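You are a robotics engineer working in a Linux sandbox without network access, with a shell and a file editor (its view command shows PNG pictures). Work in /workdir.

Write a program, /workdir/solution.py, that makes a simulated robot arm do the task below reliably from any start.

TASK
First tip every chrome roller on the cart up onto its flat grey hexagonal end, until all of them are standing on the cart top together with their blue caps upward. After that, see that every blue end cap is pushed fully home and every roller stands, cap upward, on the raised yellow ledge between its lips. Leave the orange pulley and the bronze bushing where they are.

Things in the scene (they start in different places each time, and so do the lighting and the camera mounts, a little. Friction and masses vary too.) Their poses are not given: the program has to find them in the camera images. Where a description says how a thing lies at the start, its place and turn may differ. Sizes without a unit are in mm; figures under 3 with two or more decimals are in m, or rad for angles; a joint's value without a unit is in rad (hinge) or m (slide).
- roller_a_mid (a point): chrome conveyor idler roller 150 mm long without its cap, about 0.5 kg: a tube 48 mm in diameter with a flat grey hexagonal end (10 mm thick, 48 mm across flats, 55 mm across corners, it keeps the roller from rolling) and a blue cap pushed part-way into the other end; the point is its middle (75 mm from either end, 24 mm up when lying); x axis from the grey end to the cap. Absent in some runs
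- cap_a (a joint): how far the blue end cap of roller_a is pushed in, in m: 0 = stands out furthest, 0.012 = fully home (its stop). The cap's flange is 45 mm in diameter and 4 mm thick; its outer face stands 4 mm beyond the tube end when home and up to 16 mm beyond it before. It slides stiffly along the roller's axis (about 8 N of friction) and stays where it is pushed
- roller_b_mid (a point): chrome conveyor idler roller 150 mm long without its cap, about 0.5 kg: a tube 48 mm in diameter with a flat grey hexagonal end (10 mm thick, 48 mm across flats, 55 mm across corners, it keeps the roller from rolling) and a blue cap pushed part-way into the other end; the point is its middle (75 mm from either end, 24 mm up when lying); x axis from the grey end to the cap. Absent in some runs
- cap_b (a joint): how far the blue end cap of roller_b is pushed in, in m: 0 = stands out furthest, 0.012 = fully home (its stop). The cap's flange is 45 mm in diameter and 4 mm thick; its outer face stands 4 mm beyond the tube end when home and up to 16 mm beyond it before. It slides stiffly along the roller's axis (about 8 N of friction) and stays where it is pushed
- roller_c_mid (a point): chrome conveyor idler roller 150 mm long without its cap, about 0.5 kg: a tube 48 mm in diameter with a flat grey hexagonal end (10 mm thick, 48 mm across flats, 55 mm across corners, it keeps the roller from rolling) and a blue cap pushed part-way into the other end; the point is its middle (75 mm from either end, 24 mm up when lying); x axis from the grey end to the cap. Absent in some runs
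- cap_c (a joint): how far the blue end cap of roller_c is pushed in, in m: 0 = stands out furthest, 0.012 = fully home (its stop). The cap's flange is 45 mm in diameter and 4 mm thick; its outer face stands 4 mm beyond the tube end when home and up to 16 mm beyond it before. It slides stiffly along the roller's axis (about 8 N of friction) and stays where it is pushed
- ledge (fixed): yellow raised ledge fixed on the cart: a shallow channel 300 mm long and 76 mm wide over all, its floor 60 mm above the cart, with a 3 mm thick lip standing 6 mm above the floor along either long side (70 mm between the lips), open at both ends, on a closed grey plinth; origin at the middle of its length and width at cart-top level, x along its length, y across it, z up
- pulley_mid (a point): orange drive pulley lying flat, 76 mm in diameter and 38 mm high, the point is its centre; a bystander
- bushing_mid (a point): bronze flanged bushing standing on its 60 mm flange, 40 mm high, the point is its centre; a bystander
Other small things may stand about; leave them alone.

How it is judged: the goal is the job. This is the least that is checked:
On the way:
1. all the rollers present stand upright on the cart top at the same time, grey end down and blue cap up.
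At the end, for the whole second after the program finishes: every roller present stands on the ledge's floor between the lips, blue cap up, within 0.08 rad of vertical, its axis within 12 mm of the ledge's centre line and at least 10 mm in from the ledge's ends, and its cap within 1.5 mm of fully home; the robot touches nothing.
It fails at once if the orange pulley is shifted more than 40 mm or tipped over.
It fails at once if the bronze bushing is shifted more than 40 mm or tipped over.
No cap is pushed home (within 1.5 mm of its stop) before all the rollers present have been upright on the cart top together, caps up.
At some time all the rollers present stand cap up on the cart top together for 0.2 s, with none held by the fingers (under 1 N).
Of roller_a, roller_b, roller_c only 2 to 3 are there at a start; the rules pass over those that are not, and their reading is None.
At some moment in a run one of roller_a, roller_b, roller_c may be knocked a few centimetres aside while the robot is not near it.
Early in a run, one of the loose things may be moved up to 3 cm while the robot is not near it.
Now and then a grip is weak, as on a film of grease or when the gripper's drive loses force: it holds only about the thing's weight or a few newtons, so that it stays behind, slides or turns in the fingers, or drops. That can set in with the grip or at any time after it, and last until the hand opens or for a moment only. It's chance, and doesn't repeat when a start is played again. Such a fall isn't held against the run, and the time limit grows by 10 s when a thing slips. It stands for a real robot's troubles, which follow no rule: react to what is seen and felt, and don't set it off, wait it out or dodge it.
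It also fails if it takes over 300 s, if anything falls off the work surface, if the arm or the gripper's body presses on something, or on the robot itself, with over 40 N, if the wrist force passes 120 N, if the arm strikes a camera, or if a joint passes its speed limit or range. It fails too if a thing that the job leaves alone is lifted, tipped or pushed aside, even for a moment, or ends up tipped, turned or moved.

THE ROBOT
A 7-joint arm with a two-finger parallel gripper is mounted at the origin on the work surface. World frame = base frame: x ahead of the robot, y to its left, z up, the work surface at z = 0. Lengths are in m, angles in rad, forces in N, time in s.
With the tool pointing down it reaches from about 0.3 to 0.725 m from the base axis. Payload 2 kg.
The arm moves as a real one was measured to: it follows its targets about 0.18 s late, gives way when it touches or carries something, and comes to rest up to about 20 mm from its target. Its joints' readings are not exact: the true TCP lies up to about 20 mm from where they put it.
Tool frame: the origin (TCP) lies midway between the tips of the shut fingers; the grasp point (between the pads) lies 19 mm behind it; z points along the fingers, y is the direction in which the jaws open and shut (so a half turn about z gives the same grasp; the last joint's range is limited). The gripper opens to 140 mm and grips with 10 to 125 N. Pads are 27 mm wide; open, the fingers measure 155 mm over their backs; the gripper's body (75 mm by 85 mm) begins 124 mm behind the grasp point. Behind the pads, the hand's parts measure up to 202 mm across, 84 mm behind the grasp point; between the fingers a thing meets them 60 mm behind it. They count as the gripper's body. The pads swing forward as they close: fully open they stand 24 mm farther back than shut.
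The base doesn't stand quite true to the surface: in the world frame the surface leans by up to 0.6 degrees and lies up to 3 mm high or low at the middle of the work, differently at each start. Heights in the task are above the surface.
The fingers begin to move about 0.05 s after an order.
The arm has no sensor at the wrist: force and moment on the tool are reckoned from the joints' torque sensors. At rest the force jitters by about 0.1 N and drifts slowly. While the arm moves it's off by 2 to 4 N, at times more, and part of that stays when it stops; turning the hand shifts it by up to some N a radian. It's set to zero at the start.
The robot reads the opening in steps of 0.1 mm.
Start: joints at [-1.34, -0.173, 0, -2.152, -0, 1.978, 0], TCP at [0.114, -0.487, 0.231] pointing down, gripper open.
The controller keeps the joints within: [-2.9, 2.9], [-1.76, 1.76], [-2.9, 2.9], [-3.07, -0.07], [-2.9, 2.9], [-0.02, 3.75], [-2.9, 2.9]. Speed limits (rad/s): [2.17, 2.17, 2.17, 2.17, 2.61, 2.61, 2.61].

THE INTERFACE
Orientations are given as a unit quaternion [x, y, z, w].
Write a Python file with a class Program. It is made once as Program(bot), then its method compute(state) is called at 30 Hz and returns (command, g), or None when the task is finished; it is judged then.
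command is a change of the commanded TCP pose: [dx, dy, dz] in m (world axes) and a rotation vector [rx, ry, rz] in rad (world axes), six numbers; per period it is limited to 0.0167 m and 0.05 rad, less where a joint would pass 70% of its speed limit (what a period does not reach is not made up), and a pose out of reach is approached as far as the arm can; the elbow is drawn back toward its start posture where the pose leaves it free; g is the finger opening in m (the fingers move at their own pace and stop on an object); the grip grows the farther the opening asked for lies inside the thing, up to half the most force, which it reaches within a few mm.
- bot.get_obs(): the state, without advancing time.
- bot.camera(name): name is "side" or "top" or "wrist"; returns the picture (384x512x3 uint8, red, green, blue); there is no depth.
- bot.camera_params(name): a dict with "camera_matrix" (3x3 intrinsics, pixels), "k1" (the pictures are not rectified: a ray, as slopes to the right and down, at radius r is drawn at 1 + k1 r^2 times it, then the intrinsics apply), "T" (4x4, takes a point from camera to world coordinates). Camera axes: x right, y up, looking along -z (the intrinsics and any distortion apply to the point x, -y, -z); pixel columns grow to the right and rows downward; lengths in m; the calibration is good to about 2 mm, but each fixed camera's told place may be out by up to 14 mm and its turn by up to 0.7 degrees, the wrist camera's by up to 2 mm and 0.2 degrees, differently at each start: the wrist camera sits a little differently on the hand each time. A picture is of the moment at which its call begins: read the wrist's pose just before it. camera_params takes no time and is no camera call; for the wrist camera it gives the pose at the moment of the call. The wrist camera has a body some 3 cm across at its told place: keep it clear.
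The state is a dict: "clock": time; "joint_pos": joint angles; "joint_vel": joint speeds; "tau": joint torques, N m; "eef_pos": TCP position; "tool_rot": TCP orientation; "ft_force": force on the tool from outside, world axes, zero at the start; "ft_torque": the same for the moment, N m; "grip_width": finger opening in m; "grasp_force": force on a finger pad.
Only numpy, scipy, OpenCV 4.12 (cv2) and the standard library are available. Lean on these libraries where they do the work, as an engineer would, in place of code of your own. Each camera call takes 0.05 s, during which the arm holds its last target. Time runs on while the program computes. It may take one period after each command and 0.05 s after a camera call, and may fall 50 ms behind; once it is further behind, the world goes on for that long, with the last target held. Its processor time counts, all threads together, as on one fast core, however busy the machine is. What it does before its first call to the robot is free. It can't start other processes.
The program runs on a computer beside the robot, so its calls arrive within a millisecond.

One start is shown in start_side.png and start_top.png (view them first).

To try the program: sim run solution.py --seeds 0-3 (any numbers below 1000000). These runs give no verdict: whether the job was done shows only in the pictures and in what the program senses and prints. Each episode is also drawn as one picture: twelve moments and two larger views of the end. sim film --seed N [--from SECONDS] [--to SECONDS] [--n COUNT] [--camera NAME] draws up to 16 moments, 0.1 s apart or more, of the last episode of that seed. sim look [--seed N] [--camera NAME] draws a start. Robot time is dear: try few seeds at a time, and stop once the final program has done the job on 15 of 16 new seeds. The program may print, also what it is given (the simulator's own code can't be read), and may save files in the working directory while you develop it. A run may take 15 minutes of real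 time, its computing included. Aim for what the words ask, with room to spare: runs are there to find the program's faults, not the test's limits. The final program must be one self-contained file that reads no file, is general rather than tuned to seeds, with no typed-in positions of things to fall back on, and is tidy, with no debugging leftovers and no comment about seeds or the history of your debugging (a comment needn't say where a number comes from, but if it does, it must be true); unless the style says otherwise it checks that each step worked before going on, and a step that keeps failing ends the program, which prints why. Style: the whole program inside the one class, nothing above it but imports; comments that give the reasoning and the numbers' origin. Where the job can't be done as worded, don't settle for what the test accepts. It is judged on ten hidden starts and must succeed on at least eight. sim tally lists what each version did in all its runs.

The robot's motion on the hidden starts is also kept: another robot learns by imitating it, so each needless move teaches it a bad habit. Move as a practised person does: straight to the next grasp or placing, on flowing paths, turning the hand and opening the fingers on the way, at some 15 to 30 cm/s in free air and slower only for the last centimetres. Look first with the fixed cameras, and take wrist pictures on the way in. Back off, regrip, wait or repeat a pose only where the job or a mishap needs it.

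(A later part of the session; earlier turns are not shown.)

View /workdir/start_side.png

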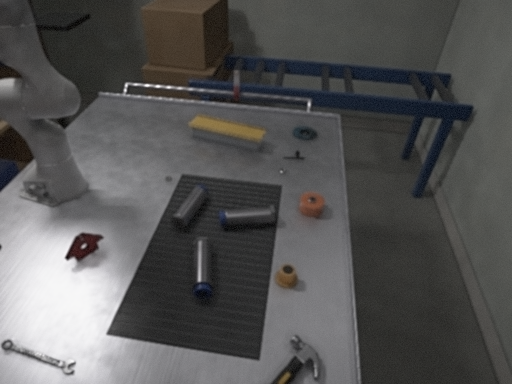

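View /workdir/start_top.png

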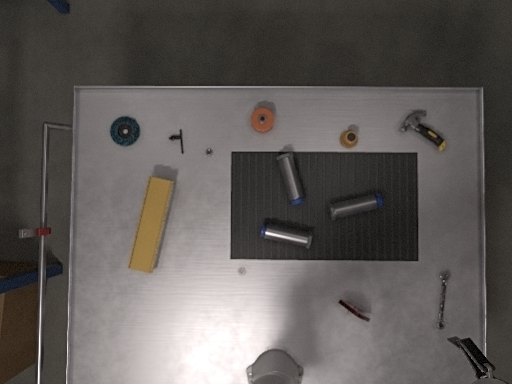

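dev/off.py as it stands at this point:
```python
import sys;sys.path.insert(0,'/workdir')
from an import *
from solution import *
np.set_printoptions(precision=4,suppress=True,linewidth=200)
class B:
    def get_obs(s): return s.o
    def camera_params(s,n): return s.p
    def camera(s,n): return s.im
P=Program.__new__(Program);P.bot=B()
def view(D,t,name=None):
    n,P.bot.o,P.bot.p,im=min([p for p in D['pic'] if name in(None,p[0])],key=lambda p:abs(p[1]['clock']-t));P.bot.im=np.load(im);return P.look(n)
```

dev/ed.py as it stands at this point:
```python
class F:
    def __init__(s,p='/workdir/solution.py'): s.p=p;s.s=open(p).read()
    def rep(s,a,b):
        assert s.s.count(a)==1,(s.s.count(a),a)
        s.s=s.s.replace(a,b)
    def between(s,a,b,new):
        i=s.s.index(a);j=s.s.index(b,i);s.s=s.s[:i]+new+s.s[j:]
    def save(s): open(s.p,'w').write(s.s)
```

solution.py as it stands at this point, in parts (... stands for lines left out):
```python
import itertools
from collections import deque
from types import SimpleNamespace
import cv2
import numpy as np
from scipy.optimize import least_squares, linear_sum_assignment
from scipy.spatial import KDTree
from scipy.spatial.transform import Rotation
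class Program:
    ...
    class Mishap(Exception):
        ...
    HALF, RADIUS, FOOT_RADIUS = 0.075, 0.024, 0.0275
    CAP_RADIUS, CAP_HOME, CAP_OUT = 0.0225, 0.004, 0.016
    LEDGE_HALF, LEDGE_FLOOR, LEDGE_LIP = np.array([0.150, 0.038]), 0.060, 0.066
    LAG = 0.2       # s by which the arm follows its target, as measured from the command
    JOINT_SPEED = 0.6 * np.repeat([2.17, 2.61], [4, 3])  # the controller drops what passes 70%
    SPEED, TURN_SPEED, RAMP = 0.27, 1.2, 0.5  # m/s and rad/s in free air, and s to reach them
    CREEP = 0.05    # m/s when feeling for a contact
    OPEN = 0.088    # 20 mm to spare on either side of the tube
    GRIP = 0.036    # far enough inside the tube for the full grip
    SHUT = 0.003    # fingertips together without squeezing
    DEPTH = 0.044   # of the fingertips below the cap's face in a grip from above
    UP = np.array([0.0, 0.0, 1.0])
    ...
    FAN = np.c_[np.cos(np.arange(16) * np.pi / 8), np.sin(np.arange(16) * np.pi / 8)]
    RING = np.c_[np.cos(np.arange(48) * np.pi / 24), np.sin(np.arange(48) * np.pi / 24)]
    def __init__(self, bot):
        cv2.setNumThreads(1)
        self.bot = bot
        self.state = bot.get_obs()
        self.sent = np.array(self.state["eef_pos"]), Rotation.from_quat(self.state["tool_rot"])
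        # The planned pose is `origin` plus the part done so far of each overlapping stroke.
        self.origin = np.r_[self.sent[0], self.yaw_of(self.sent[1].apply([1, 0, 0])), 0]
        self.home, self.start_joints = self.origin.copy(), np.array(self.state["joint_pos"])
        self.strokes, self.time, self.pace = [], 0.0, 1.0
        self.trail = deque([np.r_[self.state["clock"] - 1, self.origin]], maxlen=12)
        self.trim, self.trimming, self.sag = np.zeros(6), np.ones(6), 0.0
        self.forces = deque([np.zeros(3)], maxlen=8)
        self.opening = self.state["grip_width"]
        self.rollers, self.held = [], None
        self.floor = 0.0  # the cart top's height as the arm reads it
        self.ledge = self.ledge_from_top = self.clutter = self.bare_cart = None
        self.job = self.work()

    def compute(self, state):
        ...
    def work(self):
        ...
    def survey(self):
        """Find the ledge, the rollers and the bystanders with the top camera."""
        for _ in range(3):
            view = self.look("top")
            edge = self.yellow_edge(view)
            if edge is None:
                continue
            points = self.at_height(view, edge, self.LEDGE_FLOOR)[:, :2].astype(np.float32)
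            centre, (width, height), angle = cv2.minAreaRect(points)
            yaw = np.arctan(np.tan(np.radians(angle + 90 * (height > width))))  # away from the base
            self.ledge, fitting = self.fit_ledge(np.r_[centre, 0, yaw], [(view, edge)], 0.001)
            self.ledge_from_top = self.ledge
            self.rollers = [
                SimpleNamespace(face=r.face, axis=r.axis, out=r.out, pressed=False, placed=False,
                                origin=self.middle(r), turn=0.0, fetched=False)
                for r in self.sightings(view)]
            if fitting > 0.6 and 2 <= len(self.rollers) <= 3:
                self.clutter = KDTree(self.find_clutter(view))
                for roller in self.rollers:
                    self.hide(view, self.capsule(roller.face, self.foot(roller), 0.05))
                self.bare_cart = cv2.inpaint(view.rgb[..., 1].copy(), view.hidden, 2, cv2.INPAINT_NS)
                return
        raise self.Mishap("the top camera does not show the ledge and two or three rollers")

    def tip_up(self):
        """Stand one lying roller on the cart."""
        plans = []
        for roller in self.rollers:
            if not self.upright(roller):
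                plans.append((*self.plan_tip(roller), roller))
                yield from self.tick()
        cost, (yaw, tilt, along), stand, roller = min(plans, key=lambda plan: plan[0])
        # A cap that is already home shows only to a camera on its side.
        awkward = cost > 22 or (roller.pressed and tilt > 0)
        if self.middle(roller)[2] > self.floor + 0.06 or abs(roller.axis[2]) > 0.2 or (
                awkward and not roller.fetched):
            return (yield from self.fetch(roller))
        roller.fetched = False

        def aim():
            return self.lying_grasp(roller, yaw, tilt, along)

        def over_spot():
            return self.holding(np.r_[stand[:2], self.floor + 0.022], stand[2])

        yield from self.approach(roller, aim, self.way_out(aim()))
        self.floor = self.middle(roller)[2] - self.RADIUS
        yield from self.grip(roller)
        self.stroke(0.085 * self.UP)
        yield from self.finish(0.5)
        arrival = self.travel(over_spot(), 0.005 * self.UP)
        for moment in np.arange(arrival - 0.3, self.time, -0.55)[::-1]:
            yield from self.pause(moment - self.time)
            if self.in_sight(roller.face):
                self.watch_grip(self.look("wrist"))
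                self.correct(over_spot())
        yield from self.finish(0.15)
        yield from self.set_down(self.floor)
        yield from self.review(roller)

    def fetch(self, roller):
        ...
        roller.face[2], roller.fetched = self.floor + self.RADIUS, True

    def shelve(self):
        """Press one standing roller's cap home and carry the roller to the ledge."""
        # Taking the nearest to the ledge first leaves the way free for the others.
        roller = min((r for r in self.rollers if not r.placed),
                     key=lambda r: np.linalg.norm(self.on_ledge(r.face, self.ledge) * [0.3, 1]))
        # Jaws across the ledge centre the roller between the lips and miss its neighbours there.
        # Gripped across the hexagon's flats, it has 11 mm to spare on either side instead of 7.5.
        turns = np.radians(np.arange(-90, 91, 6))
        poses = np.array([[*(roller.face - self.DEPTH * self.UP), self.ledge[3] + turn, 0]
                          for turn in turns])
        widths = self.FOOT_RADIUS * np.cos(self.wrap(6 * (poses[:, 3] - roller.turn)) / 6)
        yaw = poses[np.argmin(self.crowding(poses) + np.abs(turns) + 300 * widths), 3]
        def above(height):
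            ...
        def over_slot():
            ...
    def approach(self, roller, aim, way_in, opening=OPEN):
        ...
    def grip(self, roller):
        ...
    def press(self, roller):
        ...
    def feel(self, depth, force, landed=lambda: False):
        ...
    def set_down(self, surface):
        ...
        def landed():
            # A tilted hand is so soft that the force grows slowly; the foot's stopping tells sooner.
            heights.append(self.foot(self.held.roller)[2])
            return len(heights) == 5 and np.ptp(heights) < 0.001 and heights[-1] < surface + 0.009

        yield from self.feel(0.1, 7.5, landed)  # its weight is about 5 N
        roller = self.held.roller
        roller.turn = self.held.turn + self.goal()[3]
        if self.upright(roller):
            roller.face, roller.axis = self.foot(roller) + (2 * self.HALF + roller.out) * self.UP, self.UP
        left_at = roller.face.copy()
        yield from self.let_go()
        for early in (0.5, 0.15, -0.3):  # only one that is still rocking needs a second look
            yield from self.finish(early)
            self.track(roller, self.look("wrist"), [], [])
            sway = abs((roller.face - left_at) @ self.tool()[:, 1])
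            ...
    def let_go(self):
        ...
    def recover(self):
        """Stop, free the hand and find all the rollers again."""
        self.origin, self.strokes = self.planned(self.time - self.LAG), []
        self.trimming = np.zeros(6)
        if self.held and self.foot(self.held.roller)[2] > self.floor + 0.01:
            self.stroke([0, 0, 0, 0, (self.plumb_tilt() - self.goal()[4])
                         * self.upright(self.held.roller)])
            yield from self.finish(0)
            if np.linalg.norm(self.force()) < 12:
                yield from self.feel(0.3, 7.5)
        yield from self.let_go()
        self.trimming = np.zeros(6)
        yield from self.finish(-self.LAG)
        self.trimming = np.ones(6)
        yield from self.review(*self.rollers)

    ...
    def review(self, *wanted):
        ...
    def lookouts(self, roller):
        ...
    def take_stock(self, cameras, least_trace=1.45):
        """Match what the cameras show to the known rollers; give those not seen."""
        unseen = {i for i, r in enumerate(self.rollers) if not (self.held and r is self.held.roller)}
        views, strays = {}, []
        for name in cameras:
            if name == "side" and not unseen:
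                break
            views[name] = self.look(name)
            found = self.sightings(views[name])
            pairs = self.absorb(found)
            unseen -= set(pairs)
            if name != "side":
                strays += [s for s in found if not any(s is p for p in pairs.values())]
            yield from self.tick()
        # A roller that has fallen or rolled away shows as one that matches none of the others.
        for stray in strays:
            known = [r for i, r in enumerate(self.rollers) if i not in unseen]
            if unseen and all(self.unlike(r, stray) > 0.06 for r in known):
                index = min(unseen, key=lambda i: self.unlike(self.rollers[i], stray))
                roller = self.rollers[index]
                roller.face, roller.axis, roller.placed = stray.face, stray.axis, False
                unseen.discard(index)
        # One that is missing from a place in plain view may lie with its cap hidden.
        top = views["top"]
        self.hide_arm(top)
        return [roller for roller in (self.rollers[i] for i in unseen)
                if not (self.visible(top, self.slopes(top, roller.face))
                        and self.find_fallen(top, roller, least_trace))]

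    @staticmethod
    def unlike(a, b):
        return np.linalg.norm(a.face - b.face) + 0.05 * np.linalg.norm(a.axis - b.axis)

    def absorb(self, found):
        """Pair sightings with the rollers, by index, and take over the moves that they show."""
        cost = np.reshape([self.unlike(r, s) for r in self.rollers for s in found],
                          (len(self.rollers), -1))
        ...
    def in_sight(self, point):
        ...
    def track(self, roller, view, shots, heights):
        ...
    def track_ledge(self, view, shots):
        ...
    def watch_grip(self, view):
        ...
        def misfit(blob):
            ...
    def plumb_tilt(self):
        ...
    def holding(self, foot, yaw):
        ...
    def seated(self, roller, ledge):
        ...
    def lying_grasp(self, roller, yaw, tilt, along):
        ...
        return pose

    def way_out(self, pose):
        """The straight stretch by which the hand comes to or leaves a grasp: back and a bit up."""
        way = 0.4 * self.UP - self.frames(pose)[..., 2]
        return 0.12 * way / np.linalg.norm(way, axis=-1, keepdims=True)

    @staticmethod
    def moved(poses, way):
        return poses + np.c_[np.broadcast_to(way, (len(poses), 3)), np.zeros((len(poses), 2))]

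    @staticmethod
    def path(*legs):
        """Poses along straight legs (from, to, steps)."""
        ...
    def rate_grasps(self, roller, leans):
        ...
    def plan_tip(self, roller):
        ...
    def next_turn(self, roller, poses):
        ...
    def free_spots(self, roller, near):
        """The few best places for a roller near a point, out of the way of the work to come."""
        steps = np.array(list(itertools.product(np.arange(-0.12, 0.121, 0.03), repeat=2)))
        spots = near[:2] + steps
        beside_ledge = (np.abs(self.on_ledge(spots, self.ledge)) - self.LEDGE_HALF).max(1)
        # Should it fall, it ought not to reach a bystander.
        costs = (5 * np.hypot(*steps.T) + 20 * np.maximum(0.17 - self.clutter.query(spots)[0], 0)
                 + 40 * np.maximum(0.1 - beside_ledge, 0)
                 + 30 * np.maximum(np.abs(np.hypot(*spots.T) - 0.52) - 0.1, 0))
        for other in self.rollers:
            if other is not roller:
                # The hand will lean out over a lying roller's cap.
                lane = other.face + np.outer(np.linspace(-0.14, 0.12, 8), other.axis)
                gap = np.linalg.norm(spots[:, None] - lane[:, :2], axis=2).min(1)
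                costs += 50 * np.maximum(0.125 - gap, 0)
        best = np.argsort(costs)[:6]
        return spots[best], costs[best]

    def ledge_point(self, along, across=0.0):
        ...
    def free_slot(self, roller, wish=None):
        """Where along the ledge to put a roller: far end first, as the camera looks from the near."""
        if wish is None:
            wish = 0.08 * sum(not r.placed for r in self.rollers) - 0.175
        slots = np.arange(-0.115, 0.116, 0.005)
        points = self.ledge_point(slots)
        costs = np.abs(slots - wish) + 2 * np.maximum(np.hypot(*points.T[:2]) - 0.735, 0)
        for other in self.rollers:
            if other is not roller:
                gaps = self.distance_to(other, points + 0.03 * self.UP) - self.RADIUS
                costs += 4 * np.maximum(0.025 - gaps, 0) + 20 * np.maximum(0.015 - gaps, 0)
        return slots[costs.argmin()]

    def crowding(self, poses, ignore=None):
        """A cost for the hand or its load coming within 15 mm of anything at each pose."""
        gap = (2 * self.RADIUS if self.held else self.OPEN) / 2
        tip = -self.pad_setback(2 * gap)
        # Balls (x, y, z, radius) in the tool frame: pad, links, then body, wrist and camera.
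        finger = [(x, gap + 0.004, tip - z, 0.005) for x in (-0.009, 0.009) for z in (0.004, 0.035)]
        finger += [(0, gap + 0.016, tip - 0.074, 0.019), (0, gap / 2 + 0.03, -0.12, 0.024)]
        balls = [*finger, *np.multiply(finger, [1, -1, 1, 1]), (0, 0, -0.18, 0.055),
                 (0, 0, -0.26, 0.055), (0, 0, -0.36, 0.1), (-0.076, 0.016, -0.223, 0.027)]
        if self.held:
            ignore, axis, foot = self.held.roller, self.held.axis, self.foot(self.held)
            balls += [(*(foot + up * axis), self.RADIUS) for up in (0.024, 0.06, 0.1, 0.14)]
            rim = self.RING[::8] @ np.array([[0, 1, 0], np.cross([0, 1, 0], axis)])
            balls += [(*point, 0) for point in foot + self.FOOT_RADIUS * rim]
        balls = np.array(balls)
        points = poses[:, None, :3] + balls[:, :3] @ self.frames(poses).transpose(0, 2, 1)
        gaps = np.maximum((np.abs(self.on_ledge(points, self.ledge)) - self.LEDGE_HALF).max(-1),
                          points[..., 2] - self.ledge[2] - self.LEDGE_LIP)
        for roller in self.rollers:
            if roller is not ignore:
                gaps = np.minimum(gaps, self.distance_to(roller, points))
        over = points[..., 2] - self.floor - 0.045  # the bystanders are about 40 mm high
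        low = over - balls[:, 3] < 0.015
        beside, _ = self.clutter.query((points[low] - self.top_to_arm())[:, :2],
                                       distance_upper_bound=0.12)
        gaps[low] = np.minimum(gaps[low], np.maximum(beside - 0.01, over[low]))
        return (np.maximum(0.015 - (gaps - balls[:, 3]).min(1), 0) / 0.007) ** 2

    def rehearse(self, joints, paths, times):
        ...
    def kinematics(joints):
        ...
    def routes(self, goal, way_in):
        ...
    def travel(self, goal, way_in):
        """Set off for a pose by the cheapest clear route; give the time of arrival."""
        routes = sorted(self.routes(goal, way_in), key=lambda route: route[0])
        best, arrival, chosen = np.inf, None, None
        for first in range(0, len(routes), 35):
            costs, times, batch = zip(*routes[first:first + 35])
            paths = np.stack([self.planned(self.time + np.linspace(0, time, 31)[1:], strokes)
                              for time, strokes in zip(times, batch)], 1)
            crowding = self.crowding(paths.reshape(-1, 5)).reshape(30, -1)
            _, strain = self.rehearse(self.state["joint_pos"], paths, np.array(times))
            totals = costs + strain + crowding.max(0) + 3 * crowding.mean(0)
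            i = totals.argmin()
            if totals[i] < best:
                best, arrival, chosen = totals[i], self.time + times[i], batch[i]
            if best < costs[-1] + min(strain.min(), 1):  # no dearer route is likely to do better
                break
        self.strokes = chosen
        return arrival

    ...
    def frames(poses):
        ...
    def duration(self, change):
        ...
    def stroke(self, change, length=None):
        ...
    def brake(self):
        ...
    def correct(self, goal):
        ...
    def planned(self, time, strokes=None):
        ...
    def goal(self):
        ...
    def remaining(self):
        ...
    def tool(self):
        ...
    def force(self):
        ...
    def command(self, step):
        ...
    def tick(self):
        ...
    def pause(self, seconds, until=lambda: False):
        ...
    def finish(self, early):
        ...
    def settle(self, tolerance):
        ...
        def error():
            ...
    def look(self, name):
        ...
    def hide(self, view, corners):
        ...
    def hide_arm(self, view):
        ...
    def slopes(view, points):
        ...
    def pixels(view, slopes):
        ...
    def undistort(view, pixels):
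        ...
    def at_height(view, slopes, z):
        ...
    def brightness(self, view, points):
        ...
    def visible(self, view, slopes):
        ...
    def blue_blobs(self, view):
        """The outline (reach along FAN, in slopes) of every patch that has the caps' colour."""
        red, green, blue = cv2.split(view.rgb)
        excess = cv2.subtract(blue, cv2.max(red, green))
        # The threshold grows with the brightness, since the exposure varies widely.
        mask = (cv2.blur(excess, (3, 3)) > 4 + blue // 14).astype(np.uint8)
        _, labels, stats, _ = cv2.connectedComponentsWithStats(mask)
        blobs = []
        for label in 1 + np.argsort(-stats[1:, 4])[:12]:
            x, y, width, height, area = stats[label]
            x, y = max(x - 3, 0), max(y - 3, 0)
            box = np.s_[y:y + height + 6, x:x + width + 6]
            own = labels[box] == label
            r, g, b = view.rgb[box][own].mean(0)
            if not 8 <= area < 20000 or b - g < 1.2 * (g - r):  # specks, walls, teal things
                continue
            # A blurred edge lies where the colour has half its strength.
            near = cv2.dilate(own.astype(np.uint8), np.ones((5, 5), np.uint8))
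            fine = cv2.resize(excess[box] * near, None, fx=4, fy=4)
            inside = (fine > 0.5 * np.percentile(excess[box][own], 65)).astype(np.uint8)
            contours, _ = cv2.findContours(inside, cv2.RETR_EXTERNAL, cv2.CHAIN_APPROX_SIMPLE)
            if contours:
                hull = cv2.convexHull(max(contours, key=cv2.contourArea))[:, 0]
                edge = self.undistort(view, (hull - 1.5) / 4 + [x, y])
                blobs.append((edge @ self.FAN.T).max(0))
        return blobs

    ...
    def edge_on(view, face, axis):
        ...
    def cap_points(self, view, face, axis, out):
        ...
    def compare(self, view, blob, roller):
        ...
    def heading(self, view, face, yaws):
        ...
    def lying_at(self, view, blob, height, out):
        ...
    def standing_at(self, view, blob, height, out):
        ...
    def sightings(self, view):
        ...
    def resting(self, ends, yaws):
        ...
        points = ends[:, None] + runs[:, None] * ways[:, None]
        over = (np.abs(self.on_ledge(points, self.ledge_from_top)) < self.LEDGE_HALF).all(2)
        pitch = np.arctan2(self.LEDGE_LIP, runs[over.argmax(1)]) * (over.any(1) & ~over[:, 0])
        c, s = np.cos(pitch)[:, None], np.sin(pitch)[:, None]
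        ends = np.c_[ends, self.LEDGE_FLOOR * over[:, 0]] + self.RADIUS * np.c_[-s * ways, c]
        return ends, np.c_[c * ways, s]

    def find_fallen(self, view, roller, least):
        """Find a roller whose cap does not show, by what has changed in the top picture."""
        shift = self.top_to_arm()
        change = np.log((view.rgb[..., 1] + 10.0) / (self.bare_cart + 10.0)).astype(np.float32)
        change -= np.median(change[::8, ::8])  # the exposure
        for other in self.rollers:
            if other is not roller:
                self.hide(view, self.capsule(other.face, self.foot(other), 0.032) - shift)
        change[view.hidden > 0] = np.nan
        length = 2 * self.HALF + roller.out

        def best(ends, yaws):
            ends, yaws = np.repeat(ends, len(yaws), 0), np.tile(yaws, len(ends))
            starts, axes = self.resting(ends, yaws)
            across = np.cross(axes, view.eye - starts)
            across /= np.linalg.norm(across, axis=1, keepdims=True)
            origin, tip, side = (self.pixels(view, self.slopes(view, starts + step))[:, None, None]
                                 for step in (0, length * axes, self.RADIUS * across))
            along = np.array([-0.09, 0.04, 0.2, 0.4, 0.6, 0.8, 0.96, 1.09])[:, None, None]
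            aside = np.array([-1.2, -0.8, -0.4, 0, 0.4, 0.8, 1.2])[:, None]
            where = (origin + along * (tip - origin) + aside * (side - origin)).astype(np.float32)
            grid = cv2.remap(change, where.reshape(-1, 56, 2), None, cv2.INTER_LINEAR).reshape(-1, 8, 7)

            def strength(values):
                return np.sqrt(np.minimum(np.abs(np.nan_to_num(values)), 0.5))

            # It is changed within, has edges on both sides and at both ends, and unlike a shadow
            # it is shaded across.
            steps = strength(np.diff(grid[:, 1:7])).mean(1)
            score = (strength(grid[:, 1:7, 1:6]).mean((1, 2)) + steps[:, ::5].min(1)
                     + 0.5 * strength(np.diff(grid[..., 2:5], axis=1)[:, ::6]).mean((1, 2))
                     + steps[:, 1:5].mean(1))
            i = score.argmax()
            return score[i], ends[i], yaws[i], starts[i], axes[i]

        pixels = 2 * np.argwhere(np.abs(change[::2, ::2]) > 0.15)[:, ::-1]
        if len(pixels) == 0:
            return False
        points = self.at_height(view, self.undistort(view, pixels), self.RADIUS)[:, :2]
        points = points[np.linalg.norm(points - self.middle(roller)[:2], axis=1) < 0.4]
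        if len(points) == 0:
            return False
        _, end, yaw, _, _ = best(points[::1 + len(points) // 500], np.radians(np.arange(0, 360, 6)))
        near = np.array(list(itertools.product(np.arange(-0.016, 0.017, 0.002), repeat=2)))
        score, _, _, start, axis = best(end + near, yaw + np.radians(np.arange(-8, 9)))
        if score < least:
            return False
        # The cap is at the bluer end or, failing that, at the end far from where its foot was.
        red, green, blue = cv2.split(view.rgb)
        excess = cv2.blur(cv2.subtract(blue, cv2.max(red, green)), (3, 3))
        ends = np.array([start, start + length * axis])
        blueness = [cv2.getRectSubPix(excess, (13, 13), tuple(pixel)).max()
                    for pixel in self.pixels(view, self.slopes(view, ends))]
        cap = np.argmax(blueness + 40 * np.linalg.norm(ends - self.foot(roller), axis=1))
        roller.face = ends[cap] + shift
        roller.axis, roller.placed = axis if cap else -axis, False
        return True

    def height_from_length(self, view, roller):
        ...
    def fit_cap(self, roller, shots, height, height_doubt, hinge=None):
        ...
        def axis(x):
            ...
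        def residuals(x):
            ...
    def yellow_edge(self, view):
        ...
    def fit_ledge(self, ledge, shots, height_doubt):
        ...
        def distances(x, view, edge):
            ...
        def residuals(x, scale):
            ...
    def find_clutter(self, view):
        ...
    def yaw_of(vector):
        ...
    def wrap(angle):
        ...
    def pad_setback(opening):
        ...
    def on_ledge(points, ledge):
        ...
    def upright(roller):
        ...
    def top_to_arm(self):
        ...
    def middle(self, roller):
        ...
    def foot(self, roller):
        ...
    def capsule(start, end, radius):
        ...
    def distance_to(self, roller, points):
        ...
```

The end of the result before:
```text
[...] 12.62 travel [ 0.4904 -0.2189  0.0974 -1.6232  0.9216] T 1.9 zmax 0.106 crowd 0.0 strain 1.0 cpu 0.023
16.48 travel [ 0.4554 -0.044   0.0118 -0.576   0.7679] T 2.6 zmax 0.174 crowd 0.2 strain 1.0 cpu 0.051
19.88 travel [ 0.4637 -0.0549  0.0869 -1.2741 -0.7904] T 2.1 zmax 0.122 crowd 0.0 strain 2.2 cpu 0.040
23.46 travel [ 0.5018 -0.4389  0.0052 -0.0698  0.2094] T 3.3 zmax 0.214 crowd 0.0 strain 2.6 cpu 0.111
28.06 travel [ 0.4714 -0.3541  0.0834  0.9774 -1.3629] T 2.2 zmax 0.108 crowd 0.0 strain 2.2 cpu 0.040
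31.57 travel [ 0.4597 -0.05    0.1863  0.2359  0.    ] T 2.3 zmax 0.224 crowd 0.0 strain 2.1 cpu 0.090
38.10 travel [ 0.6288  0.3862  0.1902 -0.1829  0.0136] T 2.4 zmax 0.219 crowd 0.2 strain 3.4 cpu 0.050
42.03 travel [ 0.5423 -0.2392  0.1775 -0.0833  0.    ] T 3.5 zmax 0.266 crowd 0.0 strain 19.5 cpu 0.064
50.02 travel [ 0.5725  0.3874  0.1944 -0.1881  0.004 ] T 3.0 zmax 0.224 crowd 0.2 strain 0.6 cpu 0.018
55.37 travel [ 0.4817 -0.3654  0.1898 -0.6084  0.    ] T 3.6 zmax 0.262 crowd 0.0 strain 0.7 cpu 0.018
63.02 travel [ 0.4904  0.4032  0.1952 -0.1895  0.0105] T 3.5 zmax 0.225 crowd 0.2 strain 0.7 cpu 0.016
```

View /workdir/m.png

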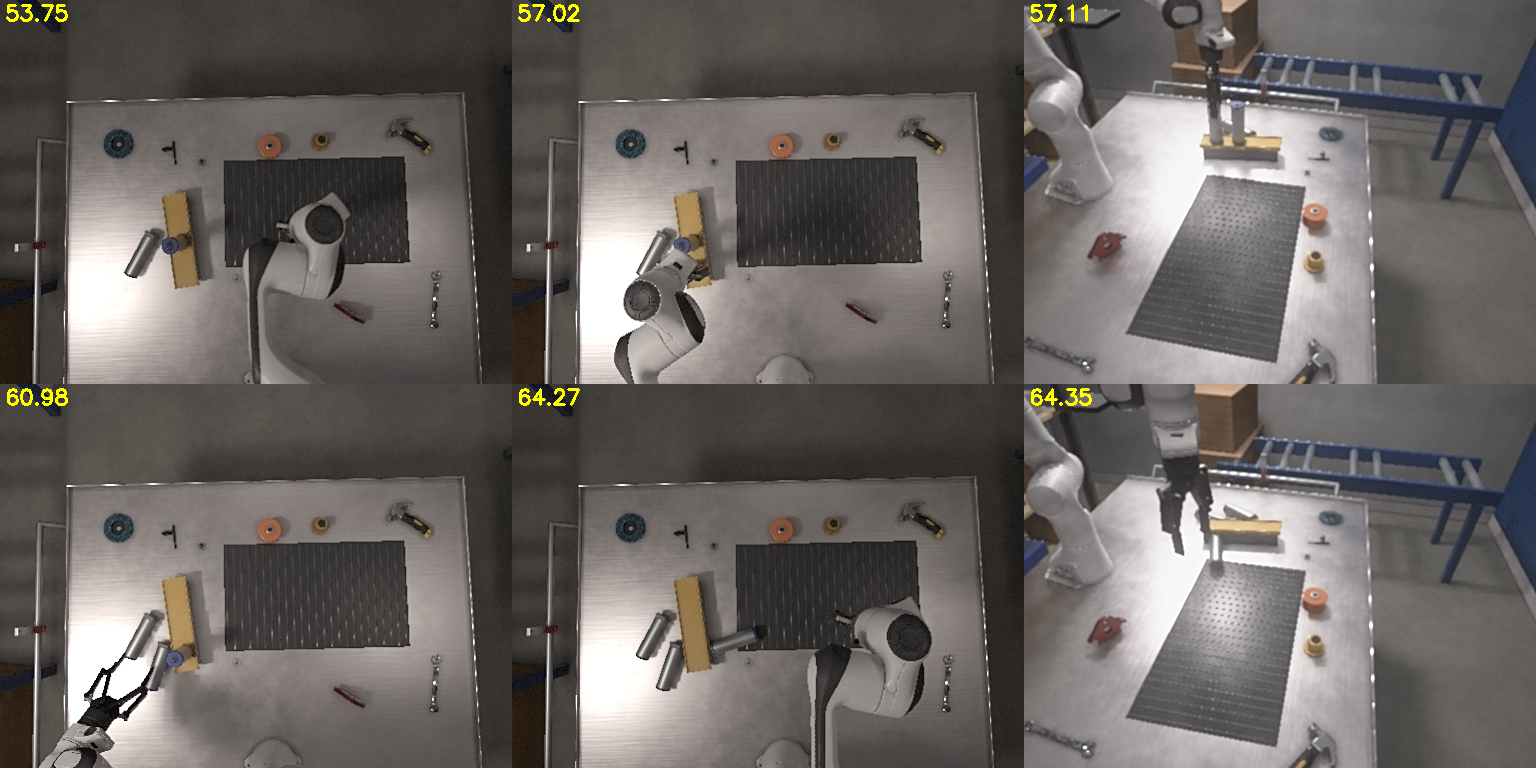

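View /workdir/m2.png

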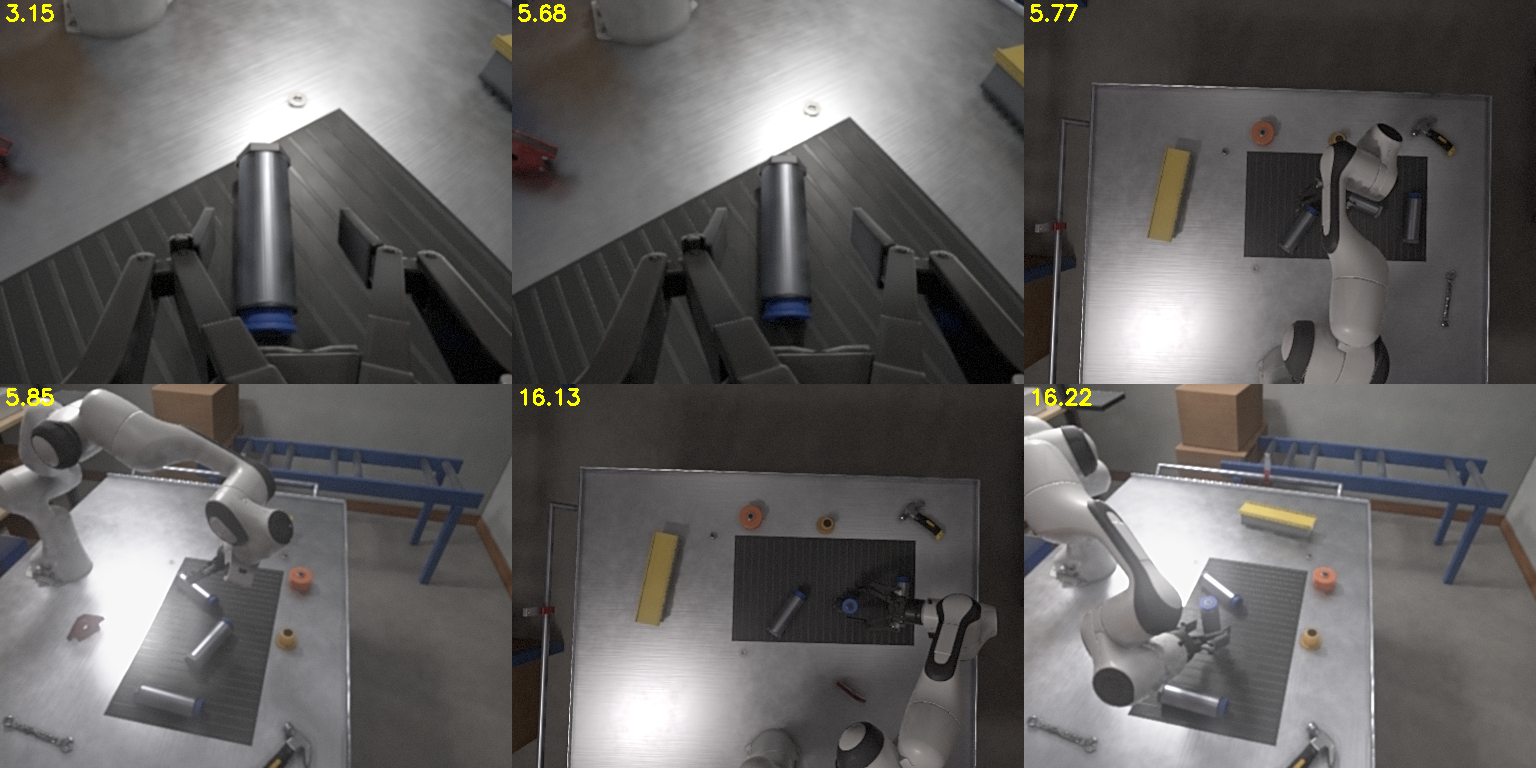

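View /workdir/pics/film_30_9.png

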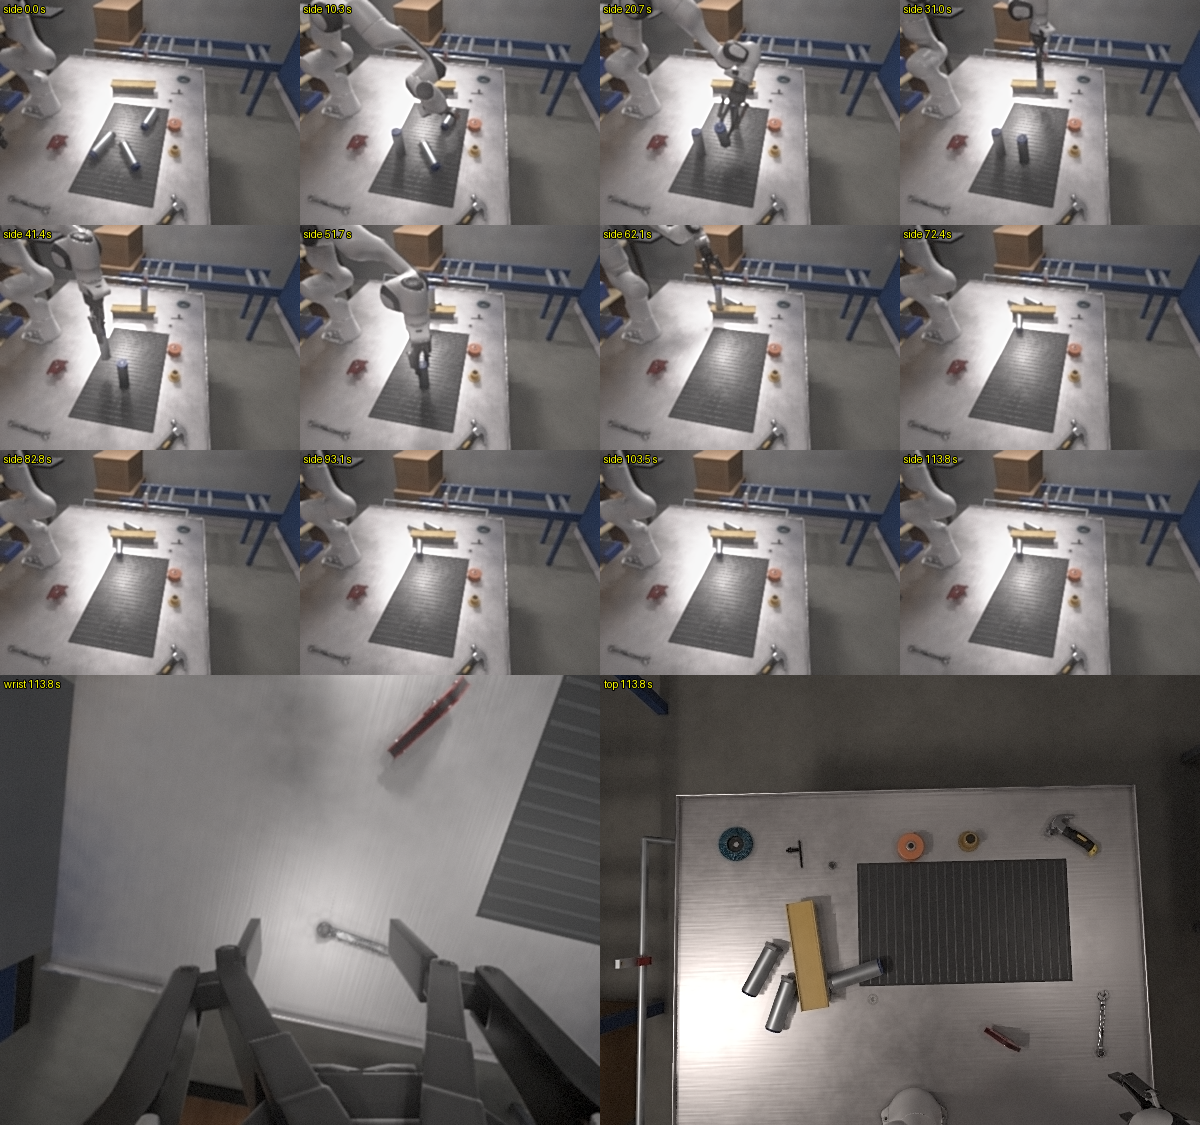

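```bash
cd /workdir; cp data/r9.pkl data/r9009.pkl; cd dev; cat > tb.py <<'E'
from off import *
I=[]
for a in sys.argv[1:]:
    s,t=a.split(':');v=view(load(s),float(t),'wrist');im=cv2.resize(v.rgb[...,::-1],None,fx=1.2,fy=1.2)
    for b in P.blue_blobs(v):
        pts=np.array([np.linalg.solve(P.FAN[[k,k-1]],b[[k,k-1]]) for k in range(16)])
        cv2.polylines(im,[(P.pixels(v,pts)*1.2+.1).round().astype(np.int32)],True,(0,255,0))
    I.append(im)
cv2.imwrite('../m2.png',np.vstack([np.hstack(I[i:i+3]) for i in range(0,len(I),3)]))
E
python3 tb.py 9:56.89 9:59.11 9:59.56 9:59.74 13:77.47 10:16.0; python3 - <<'E'
from off import *
for l in load(9)['log'][::3]:
    s=l[0]
    if 57<s['clock']<59: print('%.2f'%s['clock'],s['ft_force'].round(1),s['eef_pos'],l[1])
E
```

View /workdir/m2.png

```text
57.11 [-0.7  1.1 -1. ] [0.3859 0.279  0.1817] [0.3766 0.2715 0.2217 0.1264 0.0088]
57.34 [-0.7 -0.5 -1.1] [0.3847 0.2782 0.203 ] [0.3781 0.272  0.2459 0.1248 0.0061]
57.44 [-1.9  0.7 -1.2] [0.3857 0.2787 0.2186] [ 0.3865  0.2749  0.2536  0.1151 -0.0104]
57.54 [-2.5  1.6 -1. ] [0.3877 0.2789 0.2337] [ 0.4025  0.2804  0.2547  0.0966 -0.0418]
57.64 [-2.3  1.4 -1.6] [0.395  0.2808 0.2464] [ 0.426   0.2885  0.2504  0.0692 -0.0881]
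57.74 [-2.2  1.2 -0.9] [0.4041 0.281  0.2535] [ 0.4529  0.2995  0.2446  0.0331 -0.1495]
57.84 [-3.5  1.1  0.3] [0.422  0.2837 0.2555] [ 0.473   0.3134  0.2377 -0.0103 -0.2231]
57.94 [-1.2 -0.1  0.8] [0.4471 0.2903 0.252 ] [ 0.4856  0.3279  0.2306 -0.0544 -0.2978]
58.04 [ 0.4 -2.3 -1.8] [0.4704 0.3007 0.2435] [ 0.4908  0.3423  0.2237 -0.0973 -0.3705]
58.14 [-0.1 -0.  -1.5] [0.4864 0.3152 0.2333] [ 0.4897  0.355   0.2178 -0.1339 -0.4326]
58.24 [-1.1  2.2 -2.3] [0.4934 0.3322 0.2239] [ 0.4842  0.3668  0.2125 -0.1672 -0.4891]
58.34 [-0.5  2.1  9.3] [0.4944 0.3477 0.2178] [ 0.4748  0.3784  0.2073 -0.1995 -0.5439]
58.44 [0.8 0.1 3.4] [0.4932 0.3614 0.2198] [ 0.4613  0.3903  0.2021 -0.2319 -0.5988]
58.54 [1.6 1.3 5.6] [0.4871 0.3784 0.2201] [ 0.4423  0.4018  0.1972 -0.2623 -0.6505]
58.64 [0.5 3.1 6.9] [0.4752 0.395  0.2186] [ 0.418   0.4134  0.1924 -0.292  -0.7007]
58.74 [0.5 3.7 5.9] [0.4543 0.4099 0.2143] [ 0.4001  0.4219  0.1884 -0.314  -0.7381]
58.84 [-3.   4.4 -2.2] [0.4245 0.4208 0.2041] [ 0.3906  0.4265  0.1824 -0.3272 -0.7605]
58.94 [-3.9  1.1 -2.8] [0.3982 0.4263 0.1906] [ 0.3899  0.4273  0.1739 -0.3316 -0.7679]
```

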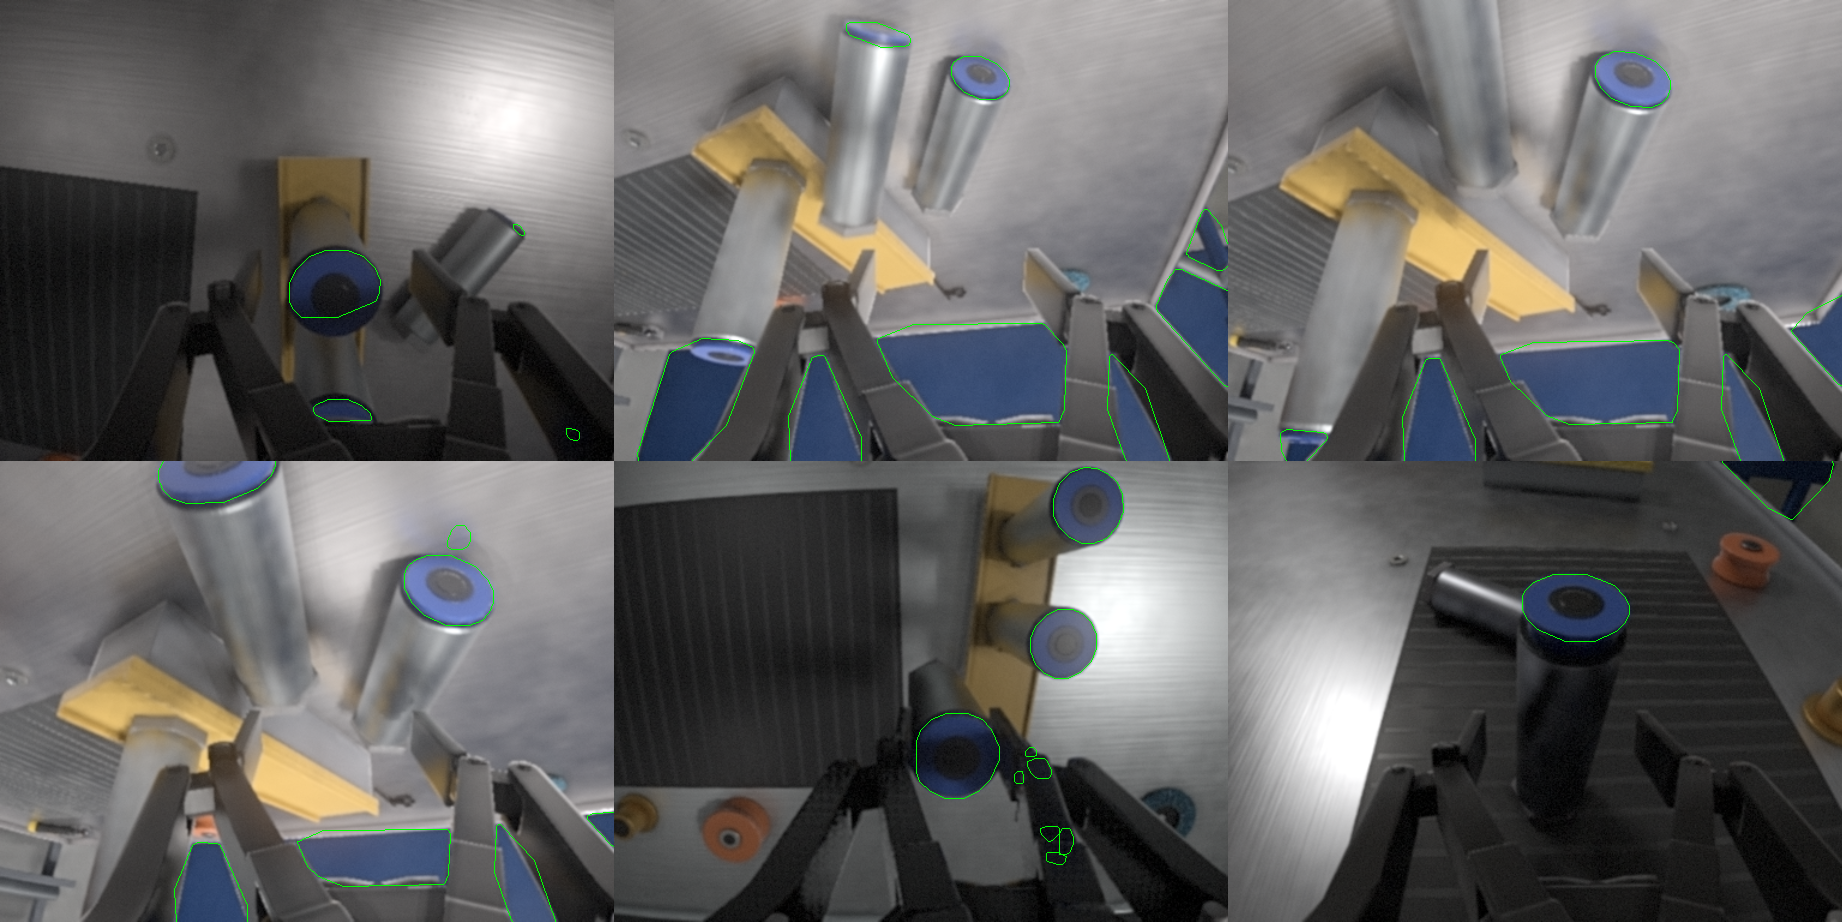

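```bash
cd /workdir; cat > dev/th.py <<'E'
from off import *
for s in (7,8,9009,10,13,14):
    D=load(s);Z=[];Z2=[]
    for n,o,p,im in D['pic']:
        if n=='wrist' and o['grasp_force']>40:
            v=view(D,o['clock'],'wrist');bs=P.blue_blobs(v)
            if v.tool[2,2]>-.995 or o['eef_pos'][2]<.11 or o['clock']<27: continue
            r=SimpleNamespace(face=v.tcp-.043*v.tool[:,2],axis=P.UP,out=.004)
            b=min(bs,key=lambda b:np.abs((P.cap_points(v,r.face,r.axis,r.out)@P.FAN.T).max(0)-b).mean())
            P.fit_cap(r,[(v,b,np.ones(16,bool))],None,.03);Z.append((r.face-v.tcp)@v.tool)
    print(s,len(Z),np.mean(Z,0),np.std(Z,0),np.ptp(Z,0))
E
python3 dev/th.py; python3 - <<'E'
import sys;sys.path.insert(0,'dev')
from ed import F
f=F()
f.between("            # A blurred edge lies","            contours, _ = cv2.findContours(inside",'''            # A blurred edge lies where the colour has half its strength. In a shaded part, which
            # unlike a reflection is as saturated as the rest, that is half the strength nearby.
            near = cv2.dilate(own.astype(np.uint8), np.ones((5, 5), np.uint8))
            patch = (excess[box] * near).astype(np.float32)
            strength, saturation = np.percentile(patch[own], 65), patch / (blue[box] + 8.0)
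            nearby = cv2.dilate(cv2.blur(patch, (3, 3)), np.ones((7, 7), np.uint8))
            level = np.where(saturation > 0.5 * np.percentile(saturation[own], 65),
                             np.clip(nearby, 0.3 * strength, strength), strength)
            inside = (cv2.resize(patch - level / 2, None, fx=4, fy=4) > 0).astype(np.uint8)
''')
f.rep("            sway = abs((roller.face",'''            roller.face[2] = left_at[2]  # felt, so better than seen
            sway = abs((roller.face''')
f.rep('''        for roller in self.rollers:
            if roller is not ignore:
                gaps = np.minimum(gaps, self.distance_to(roller, points))
''','''        to_standing = np.ones_like(gaps)
        for roller in self.rollers:
            if roller is not ignore:
                distances = self.distance_to(roller, points)
                gaps = np.minimum(gaps, distances)
                if self.upright(roller):
                    to_standing = np.minimum(to_standing, distances)
''')
f.rep("        return (np.maximum(0.015 - (gaps - balls[:, 3]).min(1), 0) / 0.007) ** 2",
'''        # The faster the arm, the more it strays from the path, and a touch fells a standing roller.
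        gaps = np.minimum(gaps, to_standing - 0.06 * np.reshape(speeds, (-1, 1)))
        return (np.maximum(0.015 - (gaps - balls[:, 3]).min(1), 0) / 0.007) ** 2''')
f.rep("def crowding(self, poses, ignore=None):","def crowding(self, poses, ignore=None, speeds=0):")
f.rep("            crowding = self.crowding(paths.reshape(-1, 5)).reshape(30, -1)\n",
'''            sideways = np.gradient(paths, axis=0) * [1, 1, 0, 0.08, 0.08]
            speeds = np.linalg.norm(sideways, axis=2) * 30 / times
            crowding = self.crowding(paths.reshape(-1, 5), speeds=speeds).reshape(30, -1)
''')
f.between("        return [roller for roller in (self.rollers[i]","    @staticmethod\n    def unlike",'''        gone = {i for i in unseen if self.visible(top, self.slopes(top, self.rollers[i].face))}
        for index in sorted(gone):
            others = [r for i, r in enumerate(self.rollers) if i not in gone]
            if self.find_fallen(top, self.rollers[index], others, least_trace):
                gone.remove(index)
                unseen.remove(index)
        return [self.rollers[i] for i in unseen]

''')
f.rep("def find_fallen(self, view, roller, least):","def find_fallen(self, view, roller, others, least):")
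f.rep('''        for other in self.rollers:
            if other is not roller:
                self.hide(view, self.capsule(other''','''        for other in others:
            self.hide(view, self.capsule(other''')
f.rep("self.middle(roller)[:2], axis=1) < 0.4]","self.middle(roller)[:2], axis=1) < 0.5]")
f.rep("        yield from self.review(*self.rollers)","        yield from self.review(self.current)")
f.rep("        self.rollers, self.held = [], None","        self.rollers, self.current, self.held = [], None, None")
f.rep("        # A cap that is already home shows","        self.current = roller\n        # A cap that is already home shows")
f.rep("        # Jaws across the ledge centre","        self.current = roller\n        # Jaws across the ledge centre")
f.rep("free the hand and find all the rollers again","free the hand and find the rollers again")
f.rep('''        if wish is None:
            wish = 0.08 * sum(not r.placed for r in self.rollers) - 0.175
''','')
f.rep('''        costs = np.abs(slots - wish) + 2 * np.maximum(np.hypot(*points.T[:2]) - 0.735, 0)
''','''        reach = np.hypot(*points.T[:2])
        if wish is None:  # 80 mm apart, or somewhat closer where the arm would have to stretch
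            after = sum(not r.placed for r in self.rollers) - 1
            wish = np.clip(np.interp(0.71, reach, slots), 0.073 * after - 0.115, 0.08 * after - 0.095)
        costs = np.abs(slots - wish) + 2 * np.maximum(reach - 0.735, 0)
''')
f.save()
E
echo; python3 dev/th.py; cd dev; python3 tb.py 9009:56.89 9009:59.74 10:3.15 10:11.3 13:77.47 10:16.0
```

View /workdir/m2.png

```text
7 22 [ 0.001  -0.0006 -0.0462] [0.0013 0.0008 0.005 ] [0.0057 0.0019 0.0132]
8 23 [ 0.0013 -0.0012 -0.0439] [0.0021 0.0004 0.0051] [0.006  0.0014 0.0154]
9009 23 [ 0.0029 -0.0019 -0.0413] [0.0023 0.0005 0.006 ] [0.0069 0.0015 0.0209]
10 23 [ 0.0036  0.0008 -0.0374] [0.0005 0.0002 0.0026] [0.0018 0.0006 0.008 ]
13 25 [ 0.0021 -0.0022 -0.0446] [0.0025 0.0005 0.0056] [0.0076 0.0017 0.0153]
14 17 [ 0.0033 -0.002  -0.0435] [0.0019 0.0003 0.0042] [0.0068 0.001  0.0148]

7 22 [-0.0065 -0.0026 -0.0699] [0.0012 0.0002 0.0039] [0.0039 0.0007 0.015 ]
8 23 [-0.0046 -0.0014 -0.0612] [0.0012 0.0006 0.0043] [0.0038 0.0018 0.0137]
9009 23 [-0.0017 -0.003  -0.0546] [0.0032 0.0007 0.009 ] [0.0095 0.0021 0.027 ]
10 23 [-0.0048 -0.0017 -0.0635] [0.0009 0.0002 0.0035] [0.0048 0.0011 0.0181]
13 25 [-0.0043 -0.003  -0.0623] [0.0026 0.0006 0.0071] [0.0086 0.002  0.0202]
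14 17 [-0.0023 -0.0019 -0.0574] [0.0026 0.0004 0.0074] [0.0099 0.0018 0.0271]
```

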